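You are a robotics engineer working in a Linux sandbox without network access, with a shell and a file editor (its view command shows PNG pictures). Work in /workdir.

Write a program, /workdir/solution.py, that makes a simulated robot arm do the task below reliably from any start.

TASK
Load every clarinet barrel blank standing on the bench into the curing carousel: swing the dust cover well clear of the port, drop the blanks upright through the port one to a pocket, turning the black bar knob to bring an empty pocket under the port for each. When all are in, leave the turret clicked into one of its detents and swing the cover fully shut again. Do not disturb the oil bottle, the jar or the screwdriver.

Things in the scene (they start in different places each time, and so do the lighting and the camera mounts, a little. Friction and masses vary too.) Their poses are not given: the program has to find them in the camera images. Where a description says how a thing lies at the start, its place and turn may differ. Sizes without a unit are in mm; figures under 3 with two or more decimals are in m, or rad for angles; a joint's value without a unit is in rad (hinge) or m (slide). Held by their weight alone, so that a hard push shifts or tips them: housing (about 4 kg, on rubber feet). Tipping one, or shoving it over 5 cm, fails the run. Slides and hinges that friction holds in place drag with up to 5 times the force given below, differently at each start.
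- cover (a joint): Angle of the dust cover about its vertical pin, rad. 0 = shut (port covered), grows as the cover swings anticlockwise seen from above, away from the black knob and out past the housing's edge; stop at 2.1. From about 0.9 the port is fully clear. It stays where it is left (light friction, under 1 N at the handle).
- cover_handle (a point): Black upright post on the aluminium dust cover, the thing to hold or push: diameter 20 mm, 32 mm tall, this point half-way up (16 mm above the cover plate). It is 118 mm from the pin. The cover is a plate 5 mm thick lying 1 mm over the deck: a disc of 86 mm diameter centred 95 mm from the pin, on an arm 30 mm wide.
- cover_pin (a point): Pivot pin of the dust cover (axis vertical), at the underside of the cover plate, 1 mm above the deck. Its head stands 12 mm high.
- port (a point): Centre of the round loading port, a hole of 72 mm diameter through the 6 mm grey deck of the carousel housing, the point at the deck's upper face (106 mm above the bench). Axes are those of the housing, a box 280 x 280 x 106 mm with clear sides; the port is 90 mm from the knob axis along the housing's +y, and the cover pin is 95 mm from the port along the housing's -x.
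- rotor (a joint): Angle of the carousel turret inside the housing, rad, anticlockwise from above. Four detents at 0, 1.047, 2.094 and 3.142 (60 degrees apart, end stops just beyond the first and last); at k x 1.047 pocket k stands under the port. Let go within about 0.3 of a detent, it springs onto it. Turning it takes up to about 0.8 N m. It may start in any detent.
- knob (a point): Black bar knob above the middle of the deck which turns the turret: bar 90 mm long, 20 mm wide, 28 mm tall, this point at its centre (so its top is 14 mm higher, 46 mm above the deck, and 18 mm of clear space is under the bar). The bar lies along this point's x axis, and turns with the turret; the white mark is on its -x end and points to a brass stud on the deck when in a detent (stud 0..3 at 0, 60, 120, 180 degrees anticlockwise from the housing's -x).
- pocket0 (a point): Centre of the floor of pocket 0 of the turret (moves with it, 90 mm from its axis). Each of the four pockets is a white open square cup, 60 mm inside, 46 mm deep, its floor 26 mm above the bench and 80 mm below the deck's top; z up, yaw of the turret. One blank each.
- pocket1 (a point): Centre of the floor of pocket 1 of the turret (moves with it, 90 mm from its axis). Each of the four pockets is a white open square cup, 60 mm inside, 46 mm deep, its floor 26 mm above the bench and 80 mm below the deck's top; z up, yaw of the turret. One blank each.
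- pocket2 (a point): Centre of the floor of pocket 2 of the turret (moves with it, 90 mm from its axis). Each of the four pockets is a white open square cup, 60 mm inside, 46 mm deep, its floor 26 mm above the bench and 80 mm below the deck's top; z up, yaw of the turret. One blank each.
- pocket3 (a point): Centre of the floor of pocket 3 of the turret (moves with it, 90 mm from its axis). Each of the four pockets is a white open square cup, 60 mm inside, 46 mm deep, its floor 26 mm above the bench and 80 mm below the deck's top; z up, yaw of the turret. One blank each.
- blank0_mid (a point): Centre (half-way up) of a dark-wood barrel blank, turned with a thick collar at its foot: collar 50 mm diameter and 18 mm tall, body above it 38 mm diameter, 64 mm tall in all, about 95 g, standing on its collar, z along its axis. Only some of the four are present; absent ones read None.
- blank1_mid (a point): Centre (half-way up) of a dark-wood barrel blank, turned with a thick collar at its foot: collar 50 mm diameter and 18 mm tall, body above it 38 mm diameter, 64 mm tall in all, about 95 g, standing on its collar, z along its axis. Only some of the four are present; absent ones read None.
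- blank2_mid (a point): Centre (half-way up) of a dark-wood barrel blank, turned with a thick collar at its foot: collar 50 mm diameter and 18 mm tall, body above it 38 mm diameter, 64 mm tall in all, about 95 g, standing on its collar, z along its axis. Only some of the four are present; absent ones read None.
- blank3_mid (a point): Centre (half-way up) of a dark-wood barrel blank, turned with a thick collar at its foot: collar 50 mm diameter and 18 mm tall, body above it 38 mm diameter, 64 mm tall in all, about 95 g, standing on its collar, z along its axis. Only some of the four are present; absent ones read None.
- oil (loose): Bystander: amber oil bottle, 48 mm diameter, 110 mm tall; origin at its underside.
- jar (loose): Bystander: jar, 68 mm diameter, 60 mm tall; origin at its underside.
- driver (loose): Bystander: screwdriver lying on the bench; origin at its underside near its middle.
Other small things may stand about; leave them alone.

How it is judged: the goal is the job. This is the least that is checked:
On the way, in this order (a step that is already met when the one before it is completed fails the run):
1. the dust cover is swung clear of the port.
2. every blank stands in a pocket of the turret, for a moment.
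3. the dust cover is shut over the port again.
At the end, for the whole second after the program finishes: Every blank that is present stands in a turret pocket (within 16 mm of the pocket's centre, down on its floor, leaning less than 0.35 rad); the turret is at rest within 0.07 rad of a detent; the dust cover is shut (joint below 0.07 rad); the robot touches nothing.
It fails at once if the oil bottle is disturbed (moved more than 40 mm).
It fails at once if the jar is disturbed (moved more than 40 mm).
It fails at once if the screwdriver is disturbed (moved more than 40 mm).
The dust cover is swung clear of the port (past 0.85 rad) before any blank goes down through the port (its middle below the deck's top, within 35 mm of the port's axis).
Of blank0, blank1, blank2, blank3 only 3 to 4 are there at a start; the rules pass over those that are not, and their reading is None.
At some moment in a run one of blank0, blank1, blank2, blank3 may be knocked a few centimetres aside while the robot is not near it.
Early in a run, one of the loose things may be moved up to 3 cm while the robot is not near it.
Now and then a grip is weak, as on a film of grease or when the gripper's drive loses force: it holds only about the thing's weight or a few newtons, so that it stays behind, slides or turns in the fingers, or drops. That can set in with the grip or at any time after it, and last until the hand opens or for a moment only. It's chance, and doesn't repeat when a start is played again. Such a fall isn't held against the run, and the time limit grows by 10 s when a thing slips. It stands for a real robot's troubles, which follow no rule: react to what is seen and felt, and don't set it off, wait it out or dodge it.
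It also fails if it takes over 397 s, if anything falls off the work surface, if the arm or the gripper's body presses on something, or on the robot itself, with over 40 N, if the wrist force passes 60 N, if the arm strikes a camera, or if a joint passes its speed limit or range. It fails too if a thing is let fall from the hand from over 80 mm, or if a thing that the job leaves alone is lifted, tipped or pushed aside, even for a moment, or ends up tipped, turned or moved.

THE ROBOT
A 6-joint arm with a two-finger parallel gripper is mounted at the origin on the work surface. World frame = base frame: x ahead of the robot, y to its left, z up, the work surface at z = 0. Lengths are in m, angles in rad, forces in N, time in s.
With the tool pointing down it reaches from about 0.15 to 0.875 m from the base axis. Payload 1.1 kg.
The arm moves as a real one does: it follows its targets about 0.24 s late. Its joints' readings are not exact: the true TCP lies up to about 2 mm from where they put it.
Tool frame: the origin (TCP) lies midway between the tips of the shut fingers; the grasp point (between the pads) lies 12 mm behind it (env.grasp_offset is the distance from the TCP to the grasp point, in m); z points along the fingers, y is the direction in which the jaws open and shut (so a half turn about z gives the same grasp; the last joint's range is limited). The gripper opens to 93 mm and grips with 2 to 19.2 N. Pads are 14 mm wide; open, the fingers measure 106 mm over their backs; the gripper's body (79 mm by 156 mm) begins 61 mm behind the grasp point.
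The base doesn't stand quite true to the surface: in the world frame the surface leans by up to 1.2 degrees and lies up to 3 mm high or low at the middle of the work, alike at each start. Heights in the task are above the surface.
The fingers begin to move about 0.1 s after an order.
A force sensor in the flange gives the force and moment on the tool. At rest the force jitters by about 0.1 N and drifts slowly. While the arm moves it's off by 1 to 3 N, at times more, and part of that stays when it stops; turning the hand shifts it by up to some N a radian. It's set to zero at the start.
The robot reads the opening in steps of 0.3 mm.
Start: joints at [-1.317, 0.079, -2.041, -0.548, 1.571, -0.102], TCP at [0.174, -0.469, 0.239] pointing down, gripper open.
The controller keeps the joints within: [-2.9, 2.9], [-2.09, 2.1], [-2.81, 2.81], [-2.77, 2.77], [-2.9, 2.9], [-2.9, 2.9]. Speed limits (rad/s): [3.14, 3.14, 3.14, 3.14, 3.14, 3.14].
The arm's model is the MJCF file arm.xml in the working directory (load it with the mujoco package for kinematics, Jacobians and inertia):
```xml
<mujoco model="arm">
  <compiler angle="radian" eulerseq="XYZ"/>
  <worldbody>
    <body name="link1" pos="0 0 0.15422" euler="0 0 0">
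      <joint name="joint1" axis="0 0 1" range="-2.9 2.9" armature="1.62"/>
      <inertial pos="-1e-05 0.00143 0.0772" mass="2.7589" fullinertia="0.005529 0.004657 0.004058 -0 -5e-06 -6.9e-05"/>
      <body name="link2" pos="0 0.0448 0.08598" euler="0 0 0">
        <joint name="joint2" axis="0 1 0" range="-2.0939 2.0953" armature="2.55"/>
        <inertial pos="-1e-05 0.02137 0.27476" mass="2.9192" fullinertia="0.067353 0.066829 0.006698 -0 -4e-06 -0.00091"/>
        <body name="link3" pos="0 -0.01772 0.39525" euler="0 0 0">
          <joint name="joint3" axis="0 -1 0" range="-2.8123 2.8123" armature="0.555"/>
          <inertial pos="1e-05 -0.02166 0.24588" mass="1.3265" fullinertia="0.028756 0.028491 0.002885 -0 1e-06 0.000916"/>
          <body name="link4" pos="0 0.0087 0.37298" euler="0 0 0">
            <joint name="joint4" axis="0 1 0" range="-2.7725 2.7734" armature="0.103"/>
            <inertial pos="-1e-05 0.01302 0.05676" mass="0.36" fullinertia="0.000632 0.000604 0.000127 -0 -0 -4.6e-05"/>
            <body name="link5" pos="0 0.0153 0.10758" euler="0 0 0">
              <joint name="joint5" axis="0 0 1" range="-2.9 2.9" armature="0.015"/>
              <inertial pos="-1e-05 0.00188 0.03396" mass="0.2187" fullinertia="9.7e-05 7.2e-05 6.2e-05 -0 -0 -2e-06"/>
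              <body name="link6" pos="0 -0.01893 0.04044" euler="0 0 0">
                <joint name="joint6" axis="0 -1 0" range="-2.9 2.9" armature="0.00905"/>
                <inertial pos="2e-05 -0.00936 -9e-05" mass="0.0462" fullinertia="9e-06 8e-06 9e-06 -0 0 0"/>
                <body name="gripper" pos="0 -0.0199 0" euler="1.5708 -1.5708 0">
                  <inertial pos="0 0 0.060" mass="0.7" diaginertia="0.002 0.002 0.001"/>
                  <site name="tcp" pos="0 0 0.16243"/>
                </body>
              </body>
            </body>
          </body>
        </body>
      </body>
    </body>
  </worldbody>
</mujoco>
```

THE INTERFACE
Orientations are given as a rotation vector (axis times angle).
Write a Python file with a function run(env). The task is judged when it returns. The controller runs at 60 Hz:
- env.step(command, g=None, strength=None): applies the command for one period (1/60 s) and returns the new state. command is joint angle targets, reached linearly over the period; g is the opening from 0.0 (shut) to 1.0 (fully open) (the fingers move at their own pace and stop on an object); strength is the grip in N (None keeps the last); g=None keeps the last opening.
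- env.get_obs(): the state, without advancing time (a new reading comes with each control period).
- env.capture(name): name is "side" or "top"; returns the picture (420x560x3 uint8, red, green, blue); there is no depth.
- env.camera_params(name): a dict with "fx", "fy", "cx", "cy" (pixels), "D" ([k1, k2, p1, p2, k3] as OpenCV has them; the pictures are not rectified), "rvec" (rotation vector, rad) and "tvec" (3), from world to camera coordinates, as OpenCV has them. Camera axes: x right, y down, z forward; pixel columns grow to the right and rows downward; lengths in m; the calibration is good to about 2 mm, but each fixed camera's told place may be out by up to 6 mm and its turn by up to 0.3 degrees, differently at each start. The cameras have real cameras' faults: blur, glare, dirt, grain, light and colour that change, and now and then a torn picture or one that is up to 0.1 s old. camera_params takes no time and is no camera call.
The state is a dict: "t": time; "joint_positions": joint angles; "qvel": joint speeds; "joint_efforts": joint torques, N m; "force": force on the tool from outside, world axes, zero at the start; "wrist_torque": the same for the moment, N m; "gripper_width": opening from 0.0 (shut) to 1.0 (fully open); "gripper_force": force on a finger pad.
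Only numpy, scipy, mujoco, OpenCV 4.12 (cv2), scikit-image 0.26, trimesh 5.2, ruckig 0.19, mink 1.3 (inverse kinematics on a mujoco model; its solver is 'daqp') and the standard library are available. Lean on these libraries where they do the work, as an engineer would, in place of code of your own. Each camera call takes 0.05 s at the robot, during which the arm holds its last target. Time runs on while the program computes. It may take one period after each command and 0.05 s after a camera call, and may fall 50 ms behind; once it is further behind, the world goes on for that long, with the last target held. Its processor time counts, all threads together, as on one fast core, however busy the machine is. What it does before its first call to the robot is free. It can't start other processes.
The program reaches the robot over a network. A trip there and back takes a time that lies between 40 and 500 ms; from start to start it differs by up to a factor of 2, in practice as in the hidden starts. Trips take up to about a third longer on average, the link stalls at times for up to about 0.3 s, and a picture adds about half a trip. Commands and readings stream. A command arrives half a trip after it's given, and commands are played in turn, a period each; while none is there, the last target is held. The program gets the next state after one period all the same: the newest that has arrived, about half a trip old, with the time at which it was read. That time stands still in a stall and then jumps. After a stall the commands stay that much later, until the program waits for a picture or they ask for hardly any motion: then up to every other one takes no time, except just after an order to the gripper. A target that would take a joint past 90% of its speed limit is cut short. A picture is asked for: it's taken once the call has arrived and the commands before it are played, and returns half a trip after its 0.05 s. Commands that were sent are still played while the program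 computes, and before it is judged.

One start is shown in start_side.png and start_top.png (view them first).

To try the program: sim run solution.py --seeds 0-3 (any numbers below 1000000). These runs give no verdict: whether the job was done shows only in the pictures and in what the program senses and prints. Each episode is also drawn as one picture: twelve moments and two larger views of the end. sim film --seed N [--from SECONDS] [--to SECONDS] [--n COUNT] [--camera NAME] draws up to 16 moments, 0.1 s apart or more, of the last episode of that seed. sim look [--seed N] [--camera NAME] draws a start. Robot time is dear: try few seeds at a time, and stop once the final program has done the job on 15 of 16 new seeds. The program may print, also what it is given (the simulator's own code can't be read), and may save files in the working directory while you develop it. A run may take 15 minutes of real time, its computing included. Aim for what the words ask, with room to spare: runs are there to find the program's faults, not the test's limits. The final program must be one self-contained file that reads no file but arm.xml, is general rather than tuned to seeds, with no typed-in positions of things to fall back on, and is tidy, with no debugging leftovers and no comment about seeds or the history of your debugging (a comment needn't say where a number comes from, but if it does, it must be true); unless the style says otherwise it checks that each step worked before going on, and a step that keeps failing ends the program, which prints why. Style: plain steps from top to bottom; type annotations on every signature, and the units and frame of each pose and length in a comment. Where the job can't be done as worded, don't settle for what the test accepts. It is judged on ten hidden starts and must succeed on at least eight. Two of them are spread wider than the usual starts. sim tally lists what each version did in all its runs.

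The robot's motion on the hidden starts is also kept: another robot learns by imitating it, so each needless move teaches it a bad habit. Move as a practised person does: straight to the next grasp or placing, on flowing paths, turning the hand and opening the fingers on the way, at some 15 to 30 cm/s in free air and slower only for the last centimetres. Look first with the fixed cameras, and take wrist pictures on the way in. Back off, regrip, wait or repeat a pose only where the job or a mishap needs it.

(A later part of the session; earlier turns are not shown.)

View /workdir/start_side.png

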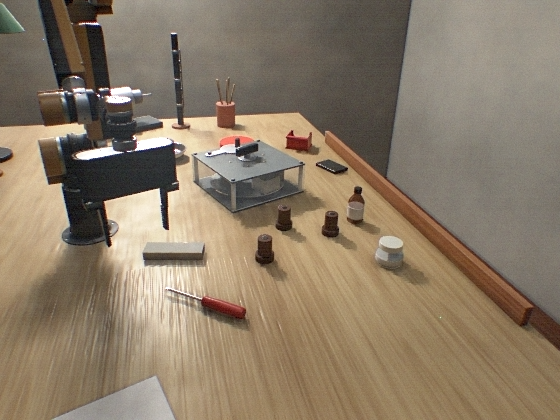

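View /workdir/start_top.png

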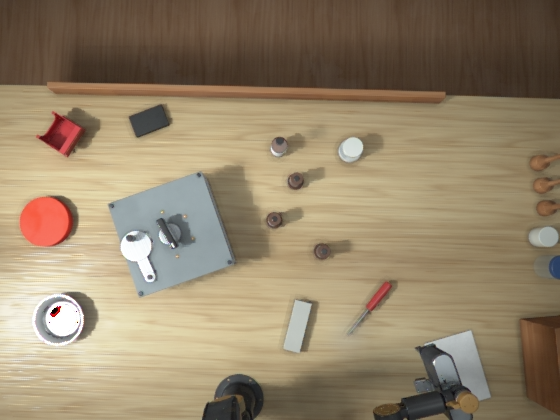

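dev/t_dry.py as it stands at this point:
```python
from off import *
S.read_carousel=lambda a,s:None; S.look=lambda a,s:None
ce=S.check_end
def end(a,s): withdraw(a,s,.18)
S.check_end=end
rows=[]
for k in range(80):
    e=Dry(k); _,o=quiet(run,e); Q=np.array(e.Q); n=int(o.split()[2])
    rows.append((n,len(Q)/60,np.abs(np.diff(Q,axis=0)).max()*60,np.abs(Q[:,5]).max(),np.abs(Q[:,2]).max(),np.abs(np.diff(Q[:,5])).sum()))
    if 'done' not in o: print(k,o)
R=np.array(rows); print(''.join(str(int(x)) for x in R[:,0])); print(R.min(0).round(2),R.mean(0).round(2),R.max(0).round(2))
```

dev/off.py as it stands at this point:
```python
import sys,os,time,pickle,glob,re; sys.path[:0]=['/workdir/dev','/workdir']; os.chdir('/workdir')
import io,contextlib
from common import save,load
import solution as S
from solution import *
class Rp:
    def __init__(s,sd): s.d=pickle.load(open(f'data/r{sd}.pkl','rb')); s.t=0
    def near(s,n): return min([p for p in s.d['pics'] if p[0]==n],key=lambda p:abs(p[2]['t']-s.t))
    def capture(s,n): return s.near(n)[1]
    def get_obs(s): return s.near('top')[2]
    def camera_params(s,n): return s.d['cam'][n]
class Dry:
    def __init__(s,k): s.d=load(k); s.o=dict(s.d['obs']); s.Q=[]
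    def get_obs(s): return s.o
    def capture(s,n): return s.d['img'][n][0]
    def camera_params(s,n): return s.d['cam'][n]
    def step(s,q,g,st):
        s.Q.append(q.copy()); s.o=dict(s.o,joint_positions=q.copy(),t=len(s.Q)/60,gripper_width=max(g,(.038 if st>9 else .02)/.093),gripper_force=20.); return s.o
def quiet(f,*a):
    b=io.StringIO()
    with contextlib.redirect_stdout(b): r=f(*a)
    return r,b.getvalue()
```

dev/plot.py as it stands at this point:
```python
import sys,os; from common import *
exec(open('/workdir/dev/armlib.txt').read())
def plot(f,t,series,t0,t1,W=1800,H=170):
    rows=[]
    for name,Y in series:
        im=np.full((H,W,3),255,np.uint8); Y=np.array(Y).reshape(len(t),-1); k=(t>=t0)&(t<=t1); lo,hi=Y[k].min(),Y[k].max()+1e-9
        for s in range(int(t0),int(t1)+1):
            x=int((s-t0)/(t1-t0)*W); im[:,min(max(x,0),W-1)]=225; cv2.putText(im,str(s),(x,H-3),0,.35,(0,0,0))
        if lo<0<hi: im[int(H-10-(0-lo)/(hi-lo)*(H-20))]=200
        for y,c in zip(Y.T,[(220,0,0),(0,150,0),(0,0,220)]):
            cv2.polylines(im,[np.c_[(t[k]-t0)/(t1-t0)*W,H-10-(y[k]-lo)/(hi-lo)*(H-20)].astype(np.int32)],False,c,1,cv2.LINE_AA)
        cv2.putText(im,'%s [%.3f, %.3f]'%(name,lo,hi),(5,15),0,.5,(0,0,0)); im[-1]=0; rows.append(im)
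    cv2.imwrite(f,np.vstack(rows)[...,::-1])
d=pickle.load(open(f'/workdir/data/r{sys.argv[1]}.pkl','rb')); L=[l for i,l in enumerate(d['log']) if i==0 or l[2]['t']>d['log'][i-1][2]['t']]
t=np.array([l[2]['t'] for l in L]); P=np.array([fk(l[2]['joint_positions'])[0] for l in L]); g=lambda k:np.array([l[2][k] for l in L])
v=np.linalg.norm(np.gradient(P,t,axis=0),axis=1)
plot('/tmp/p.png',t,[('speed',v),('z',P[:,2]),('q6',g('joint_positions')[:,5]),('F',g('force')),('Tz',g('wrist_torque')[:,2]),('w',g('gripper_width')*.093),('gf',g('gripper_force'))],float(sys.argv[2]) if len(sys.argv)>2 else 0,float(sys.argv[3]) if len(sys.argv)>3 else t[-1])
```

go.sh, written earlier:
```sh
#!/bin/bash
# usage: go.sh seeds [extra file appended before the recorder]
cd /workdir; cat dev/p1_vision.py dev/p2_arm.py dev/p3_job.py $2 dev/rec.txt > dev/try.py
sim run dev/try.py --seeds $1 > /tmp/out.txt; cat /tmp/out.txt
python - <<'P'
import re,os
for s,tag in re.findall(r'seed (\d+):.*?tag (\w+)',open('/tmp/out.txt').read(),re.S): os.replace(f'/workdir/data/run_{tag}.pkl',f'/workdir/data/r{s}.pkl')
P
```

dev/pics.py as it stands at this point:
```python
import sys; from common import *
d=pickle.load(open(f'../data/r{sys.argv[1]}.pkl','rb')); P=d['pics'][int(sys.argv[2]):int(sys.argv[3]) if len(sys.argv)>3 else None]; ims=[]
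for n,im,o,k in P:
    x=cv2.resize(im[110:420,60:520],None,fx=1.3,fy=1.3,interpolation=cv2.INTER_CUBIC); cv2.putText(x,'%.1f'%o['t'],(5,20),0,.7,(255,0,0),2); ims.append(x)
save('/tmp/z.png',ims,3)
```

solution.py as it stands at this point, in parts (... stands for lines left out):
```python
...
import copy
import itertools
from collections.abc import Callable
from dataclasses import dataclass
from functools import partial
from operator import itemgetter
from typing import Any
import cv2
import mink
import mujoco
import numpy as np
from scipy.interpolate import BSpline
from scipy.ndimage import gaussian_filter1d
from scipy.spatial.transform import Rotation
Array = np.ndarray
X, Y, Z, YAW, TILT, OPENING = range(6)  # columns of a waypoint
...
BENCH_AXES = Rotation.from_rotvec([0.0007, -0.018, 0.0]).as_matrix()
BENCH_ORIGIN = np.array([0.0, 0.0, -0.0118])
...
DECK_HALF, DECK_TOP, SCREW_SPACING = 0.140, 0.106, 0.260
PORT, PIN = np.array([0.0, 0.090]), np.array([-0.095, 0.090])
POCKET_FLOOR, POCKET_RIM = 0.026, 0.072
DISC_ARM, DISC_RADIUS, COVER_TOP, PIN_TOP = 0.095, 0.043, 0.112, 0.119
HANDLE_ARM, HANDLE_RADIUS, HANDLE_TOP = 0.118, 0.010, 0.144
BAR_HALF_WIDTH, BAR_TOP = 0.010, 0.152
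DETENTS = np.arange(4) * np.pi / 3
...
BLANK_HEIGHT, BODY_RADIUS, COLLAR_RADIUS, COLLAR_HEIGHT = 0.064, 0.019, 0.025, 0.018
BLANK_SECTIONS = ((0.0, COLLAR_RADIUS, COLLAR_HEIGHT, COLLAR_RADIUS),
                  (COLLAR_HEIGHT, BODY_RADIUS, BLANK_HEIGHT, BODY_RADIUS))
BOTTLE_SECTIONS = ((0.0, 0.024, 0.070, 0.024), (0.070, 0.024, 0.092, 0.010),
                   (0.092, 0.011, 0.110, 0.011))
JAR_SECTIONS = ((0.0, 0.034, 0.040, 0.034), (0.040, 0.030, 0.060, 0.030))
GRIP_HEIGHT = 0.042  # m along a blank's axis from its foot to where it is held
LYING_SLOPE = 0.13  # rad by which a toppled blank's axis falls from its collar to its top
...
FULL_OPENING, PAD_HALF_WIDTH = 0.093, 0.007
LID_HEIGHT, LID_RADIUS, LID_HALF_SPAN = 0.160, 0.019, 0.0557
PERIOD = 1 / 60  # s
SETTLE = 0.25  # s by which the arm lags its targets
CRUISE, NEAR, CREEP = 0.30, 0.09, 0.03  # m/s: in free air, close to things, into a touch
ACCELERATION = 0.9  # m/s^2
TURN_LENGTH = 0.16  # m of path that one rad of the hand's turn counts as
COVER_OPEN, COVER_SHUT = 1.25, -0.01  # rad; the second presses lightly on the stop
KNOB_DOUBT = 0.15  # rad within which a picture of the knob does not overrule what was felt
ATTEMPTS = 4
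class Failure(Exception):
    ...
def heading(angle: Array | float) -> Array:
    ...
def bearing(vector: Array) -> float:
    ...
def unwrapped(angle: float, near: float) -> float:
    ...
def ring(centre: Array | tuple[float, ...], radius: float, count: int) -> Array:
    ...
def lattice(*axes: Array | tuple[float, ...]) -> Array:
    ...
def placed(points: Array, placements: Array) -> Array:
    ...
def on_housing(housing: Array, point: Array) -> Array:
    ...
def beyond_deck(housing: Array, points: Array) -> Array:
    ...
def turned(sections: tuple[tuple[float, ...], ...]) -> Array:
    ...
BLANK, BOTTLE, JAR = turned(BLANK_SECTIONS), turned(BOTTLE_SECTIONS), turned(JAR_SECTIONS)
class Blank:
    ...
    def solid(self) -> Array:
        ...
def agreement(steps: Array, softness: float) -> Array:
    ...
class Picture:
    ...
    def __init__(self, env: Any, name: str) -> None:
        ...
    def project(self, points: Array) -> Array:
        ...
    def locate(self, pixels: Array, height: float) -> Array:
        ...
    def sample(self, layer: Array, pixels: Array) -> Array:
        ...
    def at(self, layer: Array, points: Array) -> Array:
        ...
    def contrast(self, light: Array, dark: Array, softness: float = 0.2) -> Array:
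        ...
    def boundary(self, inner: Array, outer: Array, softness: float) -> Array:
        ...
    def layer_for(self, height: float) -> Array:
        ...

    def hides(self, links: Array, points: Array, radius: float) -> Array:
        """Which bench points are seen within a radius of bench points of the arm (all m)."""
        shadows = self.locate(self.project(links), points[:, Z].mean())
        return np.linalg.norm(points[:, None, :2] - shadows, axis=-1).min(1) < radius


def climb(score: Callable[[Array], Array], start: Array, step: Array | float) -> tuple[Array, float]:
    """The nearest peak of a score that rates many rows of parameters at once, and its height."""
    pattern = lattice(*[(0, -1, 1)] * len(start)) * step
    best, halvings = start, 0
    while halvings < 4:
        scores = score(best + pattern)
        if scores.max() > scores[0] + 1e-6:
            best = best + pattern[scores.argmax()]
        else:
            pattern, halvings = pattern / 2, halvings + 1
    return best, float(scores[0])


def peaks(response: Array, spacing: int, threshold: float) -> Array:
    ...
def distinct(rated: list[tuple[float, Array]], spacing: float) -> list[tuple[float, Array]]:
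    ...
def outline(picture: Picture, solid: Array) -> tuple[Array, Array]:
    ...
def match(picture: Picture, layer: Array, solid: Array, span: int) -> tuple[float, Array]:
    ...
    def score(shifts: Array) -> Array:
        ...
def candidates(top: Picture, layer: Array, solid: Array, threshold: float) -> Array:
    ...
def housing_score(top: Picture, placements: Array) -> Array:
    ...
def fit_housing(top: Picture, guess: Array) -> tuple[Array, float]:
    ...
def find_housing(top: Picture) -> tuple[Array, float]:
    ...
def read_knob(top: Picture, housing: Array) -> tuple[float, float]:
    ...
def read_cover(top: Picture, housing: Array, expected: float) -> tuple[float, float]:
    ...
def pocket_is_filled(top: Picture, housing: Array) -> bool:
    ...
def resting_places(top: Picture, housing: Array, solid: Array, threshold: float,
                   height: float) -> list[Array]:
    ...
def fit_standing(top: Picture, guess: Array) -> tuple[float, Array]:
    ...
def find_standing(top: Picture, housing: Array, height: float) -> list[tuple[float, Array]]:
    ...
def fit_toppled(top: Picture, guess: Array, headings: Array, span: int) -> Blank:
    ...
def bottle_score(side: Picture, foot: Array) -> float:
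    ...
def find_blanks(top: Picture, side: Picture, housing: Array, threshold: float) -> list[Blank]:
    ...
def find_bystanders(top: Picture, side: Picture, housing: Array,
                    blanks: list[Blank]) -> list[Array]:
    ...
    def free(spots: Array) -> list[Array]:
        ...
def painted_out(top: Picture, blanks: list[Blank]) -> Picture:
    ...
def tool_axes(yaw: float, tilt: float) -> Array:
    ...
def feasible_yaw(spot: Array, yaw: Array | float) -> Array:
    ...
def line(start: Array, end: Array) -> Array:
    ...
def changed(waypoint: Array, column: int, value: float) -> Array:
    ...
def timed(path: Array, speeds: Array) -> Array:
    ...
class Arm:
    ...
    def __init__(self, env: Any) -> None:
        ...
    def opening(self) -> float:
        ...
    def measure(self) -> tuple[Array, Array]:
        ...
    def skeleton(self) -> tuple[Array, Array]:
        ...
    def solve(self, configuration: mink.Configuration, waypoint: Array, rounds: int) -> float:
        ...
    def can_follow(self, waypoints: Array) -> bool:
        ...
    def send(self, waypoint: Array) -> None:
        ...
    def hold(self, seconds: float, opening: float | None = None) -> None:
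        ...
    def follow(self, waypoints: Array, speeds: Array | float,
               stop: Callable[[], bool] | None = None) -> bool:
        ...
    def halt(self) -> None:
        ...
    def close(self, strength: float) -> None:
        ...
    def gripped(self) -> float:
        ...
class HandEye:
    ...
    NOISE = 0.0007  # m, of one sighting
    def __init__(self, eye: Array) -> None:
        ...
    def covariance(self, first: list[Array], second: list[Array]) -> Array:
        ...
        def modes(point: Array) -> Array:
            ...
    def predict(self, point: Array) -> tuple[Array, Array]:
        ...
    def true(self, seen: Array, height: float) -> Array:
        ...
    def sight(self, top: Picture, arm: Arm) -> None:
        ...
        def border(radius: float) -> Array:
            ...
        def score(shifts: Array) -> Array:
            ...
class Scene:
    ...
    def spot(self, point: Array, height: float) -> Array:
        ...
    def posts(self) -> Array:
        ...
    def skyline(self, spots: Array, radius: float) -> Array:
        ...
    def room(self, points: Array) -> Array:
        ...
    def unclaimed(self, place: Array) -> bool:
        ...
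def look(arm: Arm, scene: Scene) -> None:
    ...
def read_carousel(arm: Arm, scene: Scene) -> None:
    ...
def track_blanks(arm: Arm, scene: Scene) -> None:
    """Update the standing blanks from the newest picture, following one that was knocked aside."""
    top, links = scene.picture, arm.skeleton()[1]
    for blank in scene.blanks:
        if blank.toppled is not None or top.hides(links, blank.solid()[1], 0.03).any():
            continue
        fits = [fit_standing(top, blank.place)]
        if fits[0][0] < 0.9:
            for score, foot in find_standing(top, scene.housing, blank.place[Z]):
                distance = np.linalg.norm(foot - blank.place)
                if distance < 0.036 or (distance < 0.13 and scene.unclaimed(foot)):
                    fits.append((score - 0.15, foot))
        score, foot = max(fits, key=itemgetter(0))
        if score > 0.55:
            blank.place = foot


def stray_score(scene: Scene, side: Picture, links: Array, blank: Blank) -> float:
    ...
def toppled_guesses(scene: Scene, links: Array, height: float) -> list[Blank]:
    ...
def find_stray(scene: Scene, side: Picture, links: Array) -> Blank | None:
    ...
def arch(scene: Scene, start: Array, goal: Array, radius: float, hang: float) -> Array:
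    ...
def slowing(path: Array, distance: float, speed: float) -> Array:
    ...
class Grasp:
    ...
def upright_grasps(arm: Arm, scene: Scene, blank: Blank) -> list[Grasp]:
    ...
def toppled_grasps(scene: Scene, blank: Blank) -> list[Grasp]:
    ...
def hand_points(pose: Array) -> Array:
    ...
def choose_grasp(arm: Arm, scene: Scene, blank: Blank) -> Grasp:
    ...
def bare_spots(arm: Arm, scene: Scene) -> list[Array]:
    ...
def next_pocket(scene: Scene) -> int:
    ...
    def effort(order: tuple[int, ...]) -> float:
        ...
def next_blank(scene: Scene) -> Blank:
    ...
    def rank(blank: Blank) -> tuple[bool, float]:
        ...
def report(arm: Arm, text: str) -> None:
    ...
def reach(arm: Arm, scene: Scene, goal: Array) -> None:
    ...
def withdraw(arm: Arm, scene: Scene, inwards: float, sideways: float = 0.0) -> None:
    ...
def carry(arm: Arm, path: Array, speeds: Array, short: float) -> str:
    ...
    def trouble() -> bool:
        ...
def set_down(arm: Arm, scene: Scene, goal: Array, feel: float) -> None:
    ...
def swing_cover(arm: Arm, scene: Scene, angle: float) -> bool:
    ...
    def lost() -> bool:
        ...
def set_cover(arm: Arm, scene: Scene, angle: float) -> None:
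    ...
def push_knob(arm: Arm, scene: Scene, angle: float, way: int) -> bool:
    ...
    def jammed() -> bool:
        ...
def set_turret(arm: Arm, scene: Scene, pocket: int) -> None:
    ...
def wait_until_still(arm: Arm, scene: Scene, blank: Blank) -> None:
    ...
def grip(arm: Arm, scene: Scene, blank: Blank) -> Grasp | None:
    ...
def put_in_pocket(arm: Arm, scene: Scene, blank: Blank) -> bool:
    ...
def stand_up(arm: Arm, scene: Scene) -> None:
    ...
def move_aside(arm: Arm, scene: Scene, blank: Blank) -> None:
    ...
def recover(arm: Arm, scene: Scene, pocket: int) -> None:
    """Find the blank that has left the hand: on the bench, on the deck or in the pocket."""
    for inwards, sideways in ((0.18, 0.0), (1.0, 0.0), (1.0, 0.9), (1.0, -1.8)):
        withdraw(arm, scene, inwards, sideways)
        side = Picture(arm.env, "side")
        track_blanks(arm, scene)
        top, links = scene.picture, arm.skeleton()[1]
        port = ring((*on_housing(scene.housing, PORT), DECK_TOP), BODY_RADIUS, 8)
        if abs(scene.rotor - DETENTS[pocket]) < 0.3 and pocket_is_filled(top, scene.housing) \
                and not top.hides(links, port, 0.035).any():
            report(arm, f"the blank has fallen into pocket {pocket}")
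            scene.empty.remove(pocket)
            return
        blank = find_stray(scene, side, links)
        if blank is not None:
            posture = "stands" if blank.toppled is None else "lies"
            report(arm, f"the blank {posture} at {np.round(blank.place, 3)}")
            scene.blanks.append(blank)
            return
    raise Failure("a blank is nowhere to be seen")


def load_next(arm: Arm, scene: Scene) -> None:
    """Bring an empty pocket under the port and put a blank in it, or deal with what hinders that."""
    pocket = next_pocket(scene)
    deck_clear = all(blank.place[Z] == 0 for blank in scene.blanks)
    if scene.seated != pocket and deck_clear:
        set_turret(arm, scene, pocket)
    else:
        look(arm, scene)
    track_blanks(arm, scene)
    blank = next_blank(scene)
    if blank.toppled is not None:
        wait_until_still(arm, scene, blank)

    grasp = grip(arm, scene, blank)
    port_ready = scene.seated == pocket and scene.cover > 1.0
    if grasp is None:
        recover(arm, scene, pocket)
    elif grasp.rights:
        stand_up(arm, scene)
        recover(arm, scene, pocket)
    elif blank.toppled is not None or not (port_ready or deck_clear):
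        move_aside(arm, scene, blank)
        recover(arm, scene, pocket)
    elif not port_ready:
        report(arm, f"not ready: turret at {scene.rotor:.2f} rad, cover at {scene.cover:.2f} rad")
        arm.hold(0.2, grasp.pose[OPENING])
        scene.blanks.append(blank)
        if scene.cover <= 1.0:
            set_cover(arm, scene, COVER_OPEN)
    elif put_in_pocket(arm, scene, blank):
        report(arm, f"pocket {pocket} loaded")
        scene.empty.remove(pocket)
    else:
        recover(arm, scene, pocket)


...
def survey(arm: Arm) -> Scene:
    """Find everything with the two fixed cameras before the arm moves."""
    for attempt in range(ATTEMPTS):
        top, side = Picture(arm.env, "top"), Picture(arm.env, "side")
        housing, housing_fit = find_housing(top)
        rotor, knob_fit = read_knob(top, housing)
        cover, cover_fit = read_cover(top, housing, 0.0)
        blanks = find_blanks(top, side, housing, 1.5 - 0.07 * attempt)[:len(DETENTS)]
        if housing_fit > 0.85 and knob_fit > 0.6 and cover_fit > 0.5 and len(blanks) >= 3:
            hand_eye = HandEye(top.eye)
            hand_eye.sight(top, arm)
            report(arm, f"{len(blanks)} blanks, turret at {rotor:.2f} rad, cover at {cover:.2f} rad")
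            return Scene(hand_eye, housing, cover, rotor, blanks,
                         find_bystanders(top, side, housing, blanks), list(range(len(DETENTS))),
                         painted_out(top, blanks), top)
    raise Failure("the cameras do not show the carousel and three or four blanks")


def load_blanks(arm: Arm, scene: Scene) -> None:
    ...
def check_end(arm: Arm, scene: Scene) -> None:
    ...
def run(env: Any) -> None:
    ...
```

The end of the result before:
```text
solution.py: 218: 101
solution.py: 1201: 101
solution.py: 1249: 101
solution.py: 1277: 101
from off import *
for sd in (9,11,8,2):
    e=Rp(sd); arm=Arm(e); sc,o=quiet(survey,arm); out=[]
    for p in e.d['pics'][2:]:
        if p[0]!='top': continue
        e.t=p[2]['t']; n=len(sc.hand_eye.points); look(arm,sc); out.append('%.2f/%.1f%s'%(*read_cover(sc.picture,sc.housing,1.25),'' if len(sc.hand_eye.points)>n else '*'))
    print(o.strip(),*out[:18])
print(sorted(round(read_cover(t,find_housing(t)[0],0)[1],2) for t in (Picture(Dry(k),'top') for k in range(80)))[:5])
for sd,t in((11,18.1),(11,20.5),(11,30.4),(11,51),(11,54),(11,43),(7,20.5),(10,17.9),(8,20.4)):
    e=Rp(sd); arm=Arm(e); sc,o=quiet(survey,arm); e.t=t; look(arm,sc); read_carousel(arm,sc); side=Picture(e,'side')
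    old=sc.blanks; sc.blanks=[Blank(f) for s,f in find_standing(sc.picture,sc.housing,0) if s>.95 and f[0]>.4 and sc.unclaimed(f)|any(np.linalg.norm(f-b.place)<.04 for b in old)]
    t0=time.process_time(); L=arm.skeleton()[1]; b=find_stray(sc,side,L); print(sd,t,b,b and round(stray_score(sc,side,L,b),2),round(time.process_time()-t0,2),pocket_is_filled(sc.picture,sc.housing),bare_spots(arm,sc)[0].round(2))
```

```bash
cd /workdir && python - <<'P'
s=open('solution.py').read()
def rep(a,b):
    global s
    assert s.count(a)==1,(s.count(a),a); s=s.replace(a,b)
rep('''def climb(score: Callable[[Array], Array], start: Array, step: Array | float) -> tuple[Array, float]:''','''def climb(score: Callable[[Array], Array], start: Array,
          step: Array | float) -> tuple[Array, float]:''')
rep('''"""Bring an empty pocket under the port and put a blank in it, or deal with what hinders that."""''','''"""Bring an empty pocket under the port and put a blank in it, or deal with a mishap."""''')
rep('''f"{len(blanks)} blanks, turret at {rotor:.2f} rad, cover at {cover:.2f} rad")''','''f"{len(blanks)} blanks; turret at {rotor:.2f}, cover at {cover:.2f} rad")''')
rep('''            top, links = scene.picture, arm.skeleton()[1]
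            left = [blank for blank in find_blanks(top, Picture(arm.env, "side"), scene.housing, 1.7)
''','''            top, side, links = scene.picture, Picture(arm.env, "side"), arm.skeleton()[1]
            left = [blank for blank in find_blanks(top, side, scene.housing, 1.7)
''')
open('solution.py','w').write(s)
P
cd dev; python t_dry.py | tail -5; cd ..; dev/go.sh 13-15
```

```text
33444333344344434343443333443344443344433444444343344344443344344444343333344333
[ 3.   38.67  1.58  1.56  2.24 12.23] [ 3.55 47.06  1.9   2.3   2.38 19.41] [ 4.   56.08  1.97  2.72  2.49 26.83]
seed 13: ran (61.43 s, 0.33 s of it while the program computed)
  peaks (forces smoothed over 0.04 s; joint_speed as a share of its limit): {'wrist_N': 15.69, 'joint_speed': 0.61}
  printed:
      0.0 s  4 blanks; turret at 0.10, cover at 0.16 rad
      7.0 s  cover swung to 1.25 rad
     16.9 s  pocket 0 loaded
     29.4 s  pocket 1 loaded
     40.8 s  pocket 2 loaded
     53.0 s  pocket 3 loaded
     57.4 s  cover swung to -0.01 rad
     59.6 s  cover at 0.020 rad, turret in detent 3, 0 blanks left on the bench
     59.6 s  done
    tag 013e9ad2
seed 14: ran (69.07 s, 0.33 s of it while the program computed)
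  peaks (forces smoothed over 0.04 s; joint_speed as a share of its limit): {'wrist_N': 11.59, 'joint_speed': 0.61}
  printed:
      0.0 s  4 blanks; turret at 2.34, cover at 0.10 rad
      6.7 s  cover swung to 1.25 rad
     16.6 s  pocket 3 loaded
     26.8 s  pocket 2 loaded
     37.8 s  pocket 1 loaded
     49.8 s  pocket 0 loaded
     54.1 s  cover swung to -0.01 rad
     59.4 s  cover swung to -0.01 rad
     64.7 s  cover swung to -0.01 rad
     67.0 s  cover at 0.045 rad, turret in detent 0, 0 blanks left on the bench
     67.0 s  done
    tag 4005a1ab
seed 15: ran (56.56 s, 0.48 s of it while the program computed)
  peaks (forces smoothed over 0.04 s; joint_speed as a share of its limit): {'wrist_N': 14.72, 'joint_speed': 0.61}
  printed:
      0.0 s  3 blanks; turret at 0.90, cover at 0.06 rad
      7.4 s  cover swung to 1.25 rad
     15.5 s  the blank slipped out of the fingers
     17.5 s  the blank stands at [ 0.565 -0.151  0.   ]
     24.4 s  pocket 1 loaded
     35.7 s  pocket 2 loaded
     47.9 s  pocket 3 loaded
     52.3 s  cover swung to -0.01 rad
     54.6 s  cover at 0.025 rad, turret in detent 3, 0 blanks left on the bench
     54.6 s  done
    tag 26457970
seed 13 drawn, picture: /workdir/pics/film_97_13.png
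seed 14 drawn, picture: /workdir/pics/film_97_14.png
seed 15 drawn, picture: /workdir/pics/film_97_15.png
3 run
```

```bash
cd /workdir/dev && cat > t_c2.py <<'P'
from off import *
ims=[]
for sd in map(int,sys.argv[1:]):
    e=Rp(sd); top=Picture(e,'top'); H,_=find_housing(top); a=Arm(e)
    T=[p[2]['t'] for p in e.d['pics'] if p[0]=='top']
    for t in T[:1]+T[-5:]:
        e.t=t; p=Picture(e,'top'); a.state=e.get_obs(); tcp,_=a.measure()
        if t>1 and tcp[2]<.17: continue
        c,f=read_cover(p,H,0)
        g=lattice(np.linspace(.08,-.13,350),np.linspace(.165,.015,250),(COVER_TOP,)); P=placed(g,H)[0].reshape(350,250,3)
        x=np.exp(p.at(p.colour,P))-12; x=np.clip(x/np.percentile(x,97)*230,0,255).astype(np.uint8)
        def px(q): return np.c_[(.165-q[:,1])/.15*249,(.08-q[:,0])/.21*349].round().astype(np.int32)
        for an in np.arange(0,6.28,.2): x[tuple(px(np.array([PORT+.043*heading(an)]))[0][::-1])]=(255,0,0)
        cv2.circle(x,tuple(px(PIN[None])[0].tolist()),2,(255,0,0))
        cv2.putText(x,'%d %.1f %.3f %.1f'%(sd,t,c,f),(5,15),0,.5,(255,0,0),1); ims.append(x)
save('/tmp/z.png',ims,7)
P
python t_c2.py 14 13 15 12 2 5; python plot.py 14 49 68
```

View /tmp/z.png

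View /tmp/p.png

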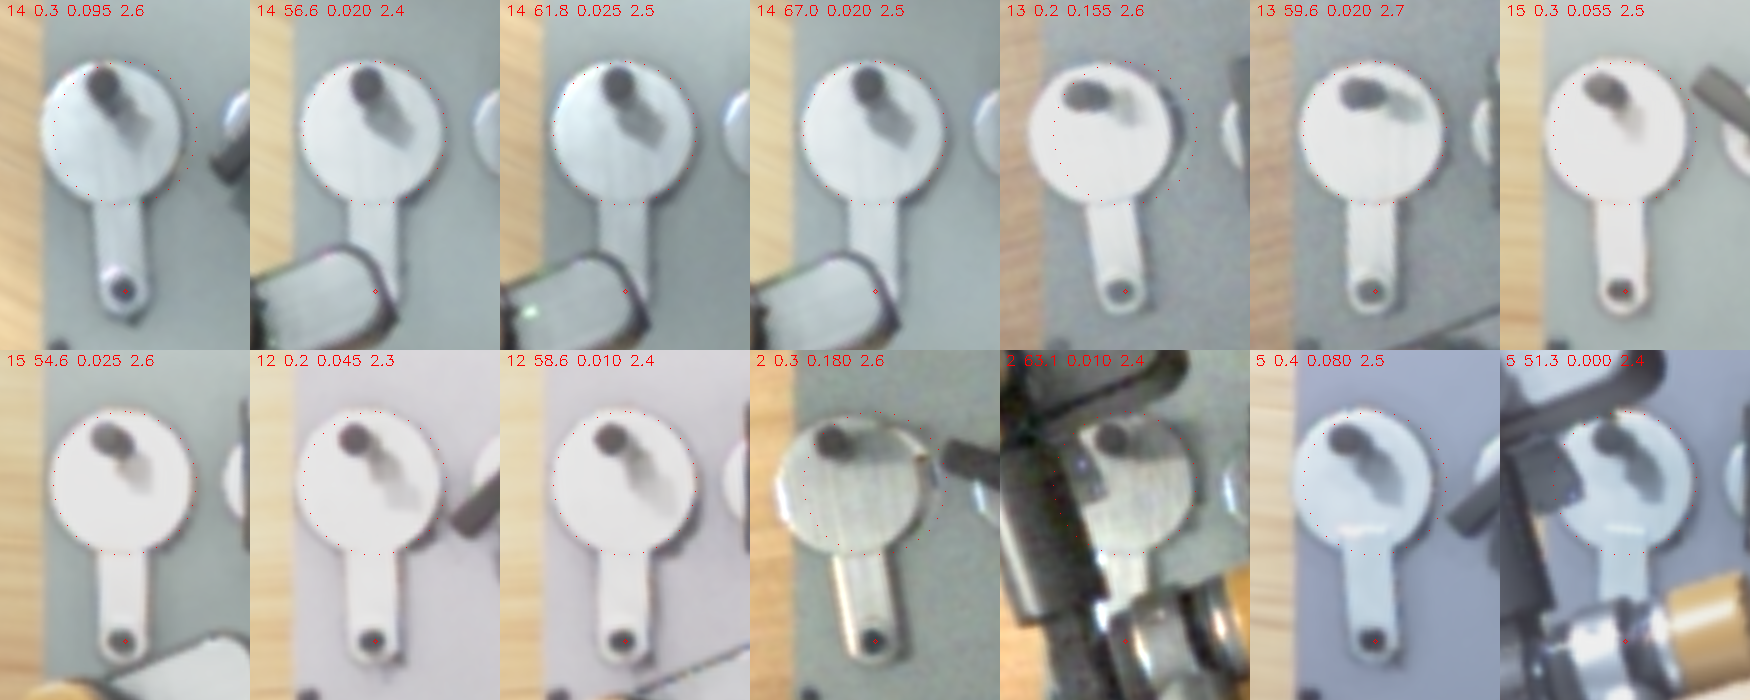

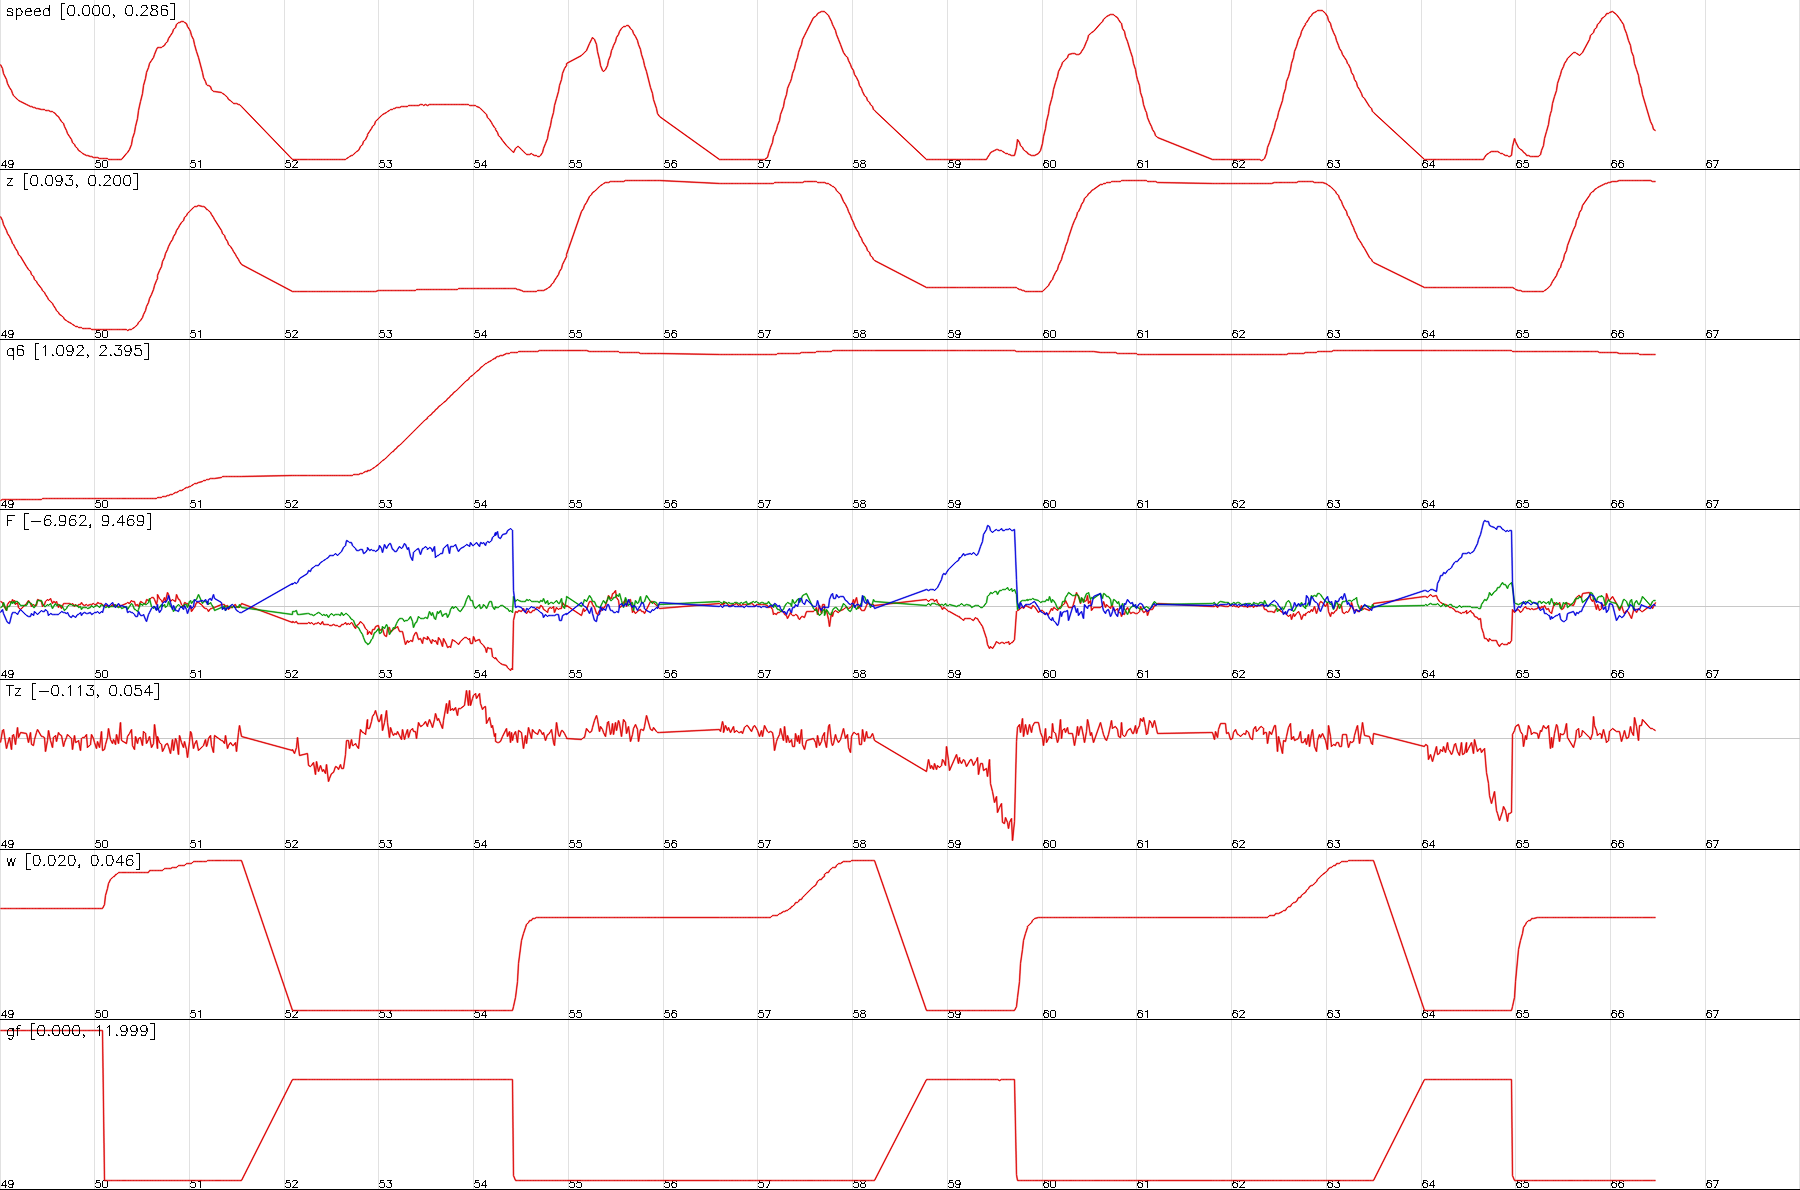

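```bash
cd /workdir/dev && cat > t_h.py <<'P'
from off import *
e=Rp(14); top=Picture(e,'top'); H,_=find_housing(top)
for n,im,o,k in e.d['pics']:
    if n=='top':
        e.t=o['t']; p=Picture(e,'top'); h,s=fit_housing(p,H); print('%.1f'%e.t,np.round(h-H,4),'%.2f %.2f'%(s,housing_score(p,H)[0]),end=' | ')
print()
def dot(p,H,pt,layer,sg,r0=.0015,r1=.007):
    def sc(d):
        pl=np.c_[H[:2]+d@np.array([heading(H[2]),heading(H[2]+np.pi/2)]),np.full(len(d),H[2])]
        return sg*(p.at(layer,placed(ring(pt,r1,16),pl)).mean(1)-p.at(layer,placed(ring(pt,r0,8),pl)).mean(1))
    return climb(sc,np.zeros(2),.0008)[0]
R=[]
for k in range(80):
    e=Dry(k); p=Picture(e,'top'); H,_=find_housing(p)
    pts=[(x,y,DECK_TOP+.002) for x in(-.13,.13) for y in(-.13,.13)]+[(*PIN,PIN_TOP)]
    v=(H[:2]-p.eye[:2])@np.c_[heading(H[2]),heading(H[2]+np.pi/2)]/(p.eye[2]-.106)
    R.append(np.r_[np.hstack([dot(p,H,q,p.grey,1,r1=.007 if i<4 else .009) for i,q in enumerate(pts)])*1000,v])
R=np.array(R); print(np.median(R,0).round(2)); print((1.48*np.median(abs(R-np.median(R,0)),0)).round(2)); print(p.eye,p.focal)
P
python t_h.py
```

```text
0.3 [0. 0. 0.] 1.70 1.70 | 5.2 [ 0.0005 -0.0018  0.0075] 1.28 1.22 | 10.7 [-0.0002  0.0003 -0.0025] 1.38 1.38 | 13.4 [0. 0. 0.] 1.67 1.67 | 20.3 [-0.0002  0.0003 -0.0025] 1.39 1.38 | 23.3 [0. 0. 0.] 1.66 1.66 | 30.7 [ 0.      0.0003 -0.0025] 1.40 1.40 | 34.1 [0. 0. 0.] 1.68 1.68 | 42.2 [ 0.      0.0003 -0.0037] 1.43 1.42 | 45.8 [0. 0. 0.] 1.66 1.66 | 52.1 [-0.0002 -0.0008  0.0025] 1.66 1.65 | 56.6 [-0.0008 -0.0025  0.015 ] 1.39 1.24 | 58.8 [ 0.0002  0.0013 -0.0062] 1.33 1.30 | 61.8 [ 0.0015 -0.0015  0.0025] 1.34 1.28 | 64.0 [ 0.     0.001 -0.005] 1.32 1.29 | 67.0 [ 0.0018 -0.0013  0.0037] 1.32 1.26 | 
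[ 0.1   0.4   0.4  -1.    0.2   0.2  -0.75 -0.95  0.   -0.75  0.1   0.16]
[0.59 0.74 0.74 1.04 0.59 0.59 1.85 1.55 0.67 0.96 0.07 0.05]
[ 0.44661401 -0.08410964  1.24661399] [412.7375 412.7375]
```

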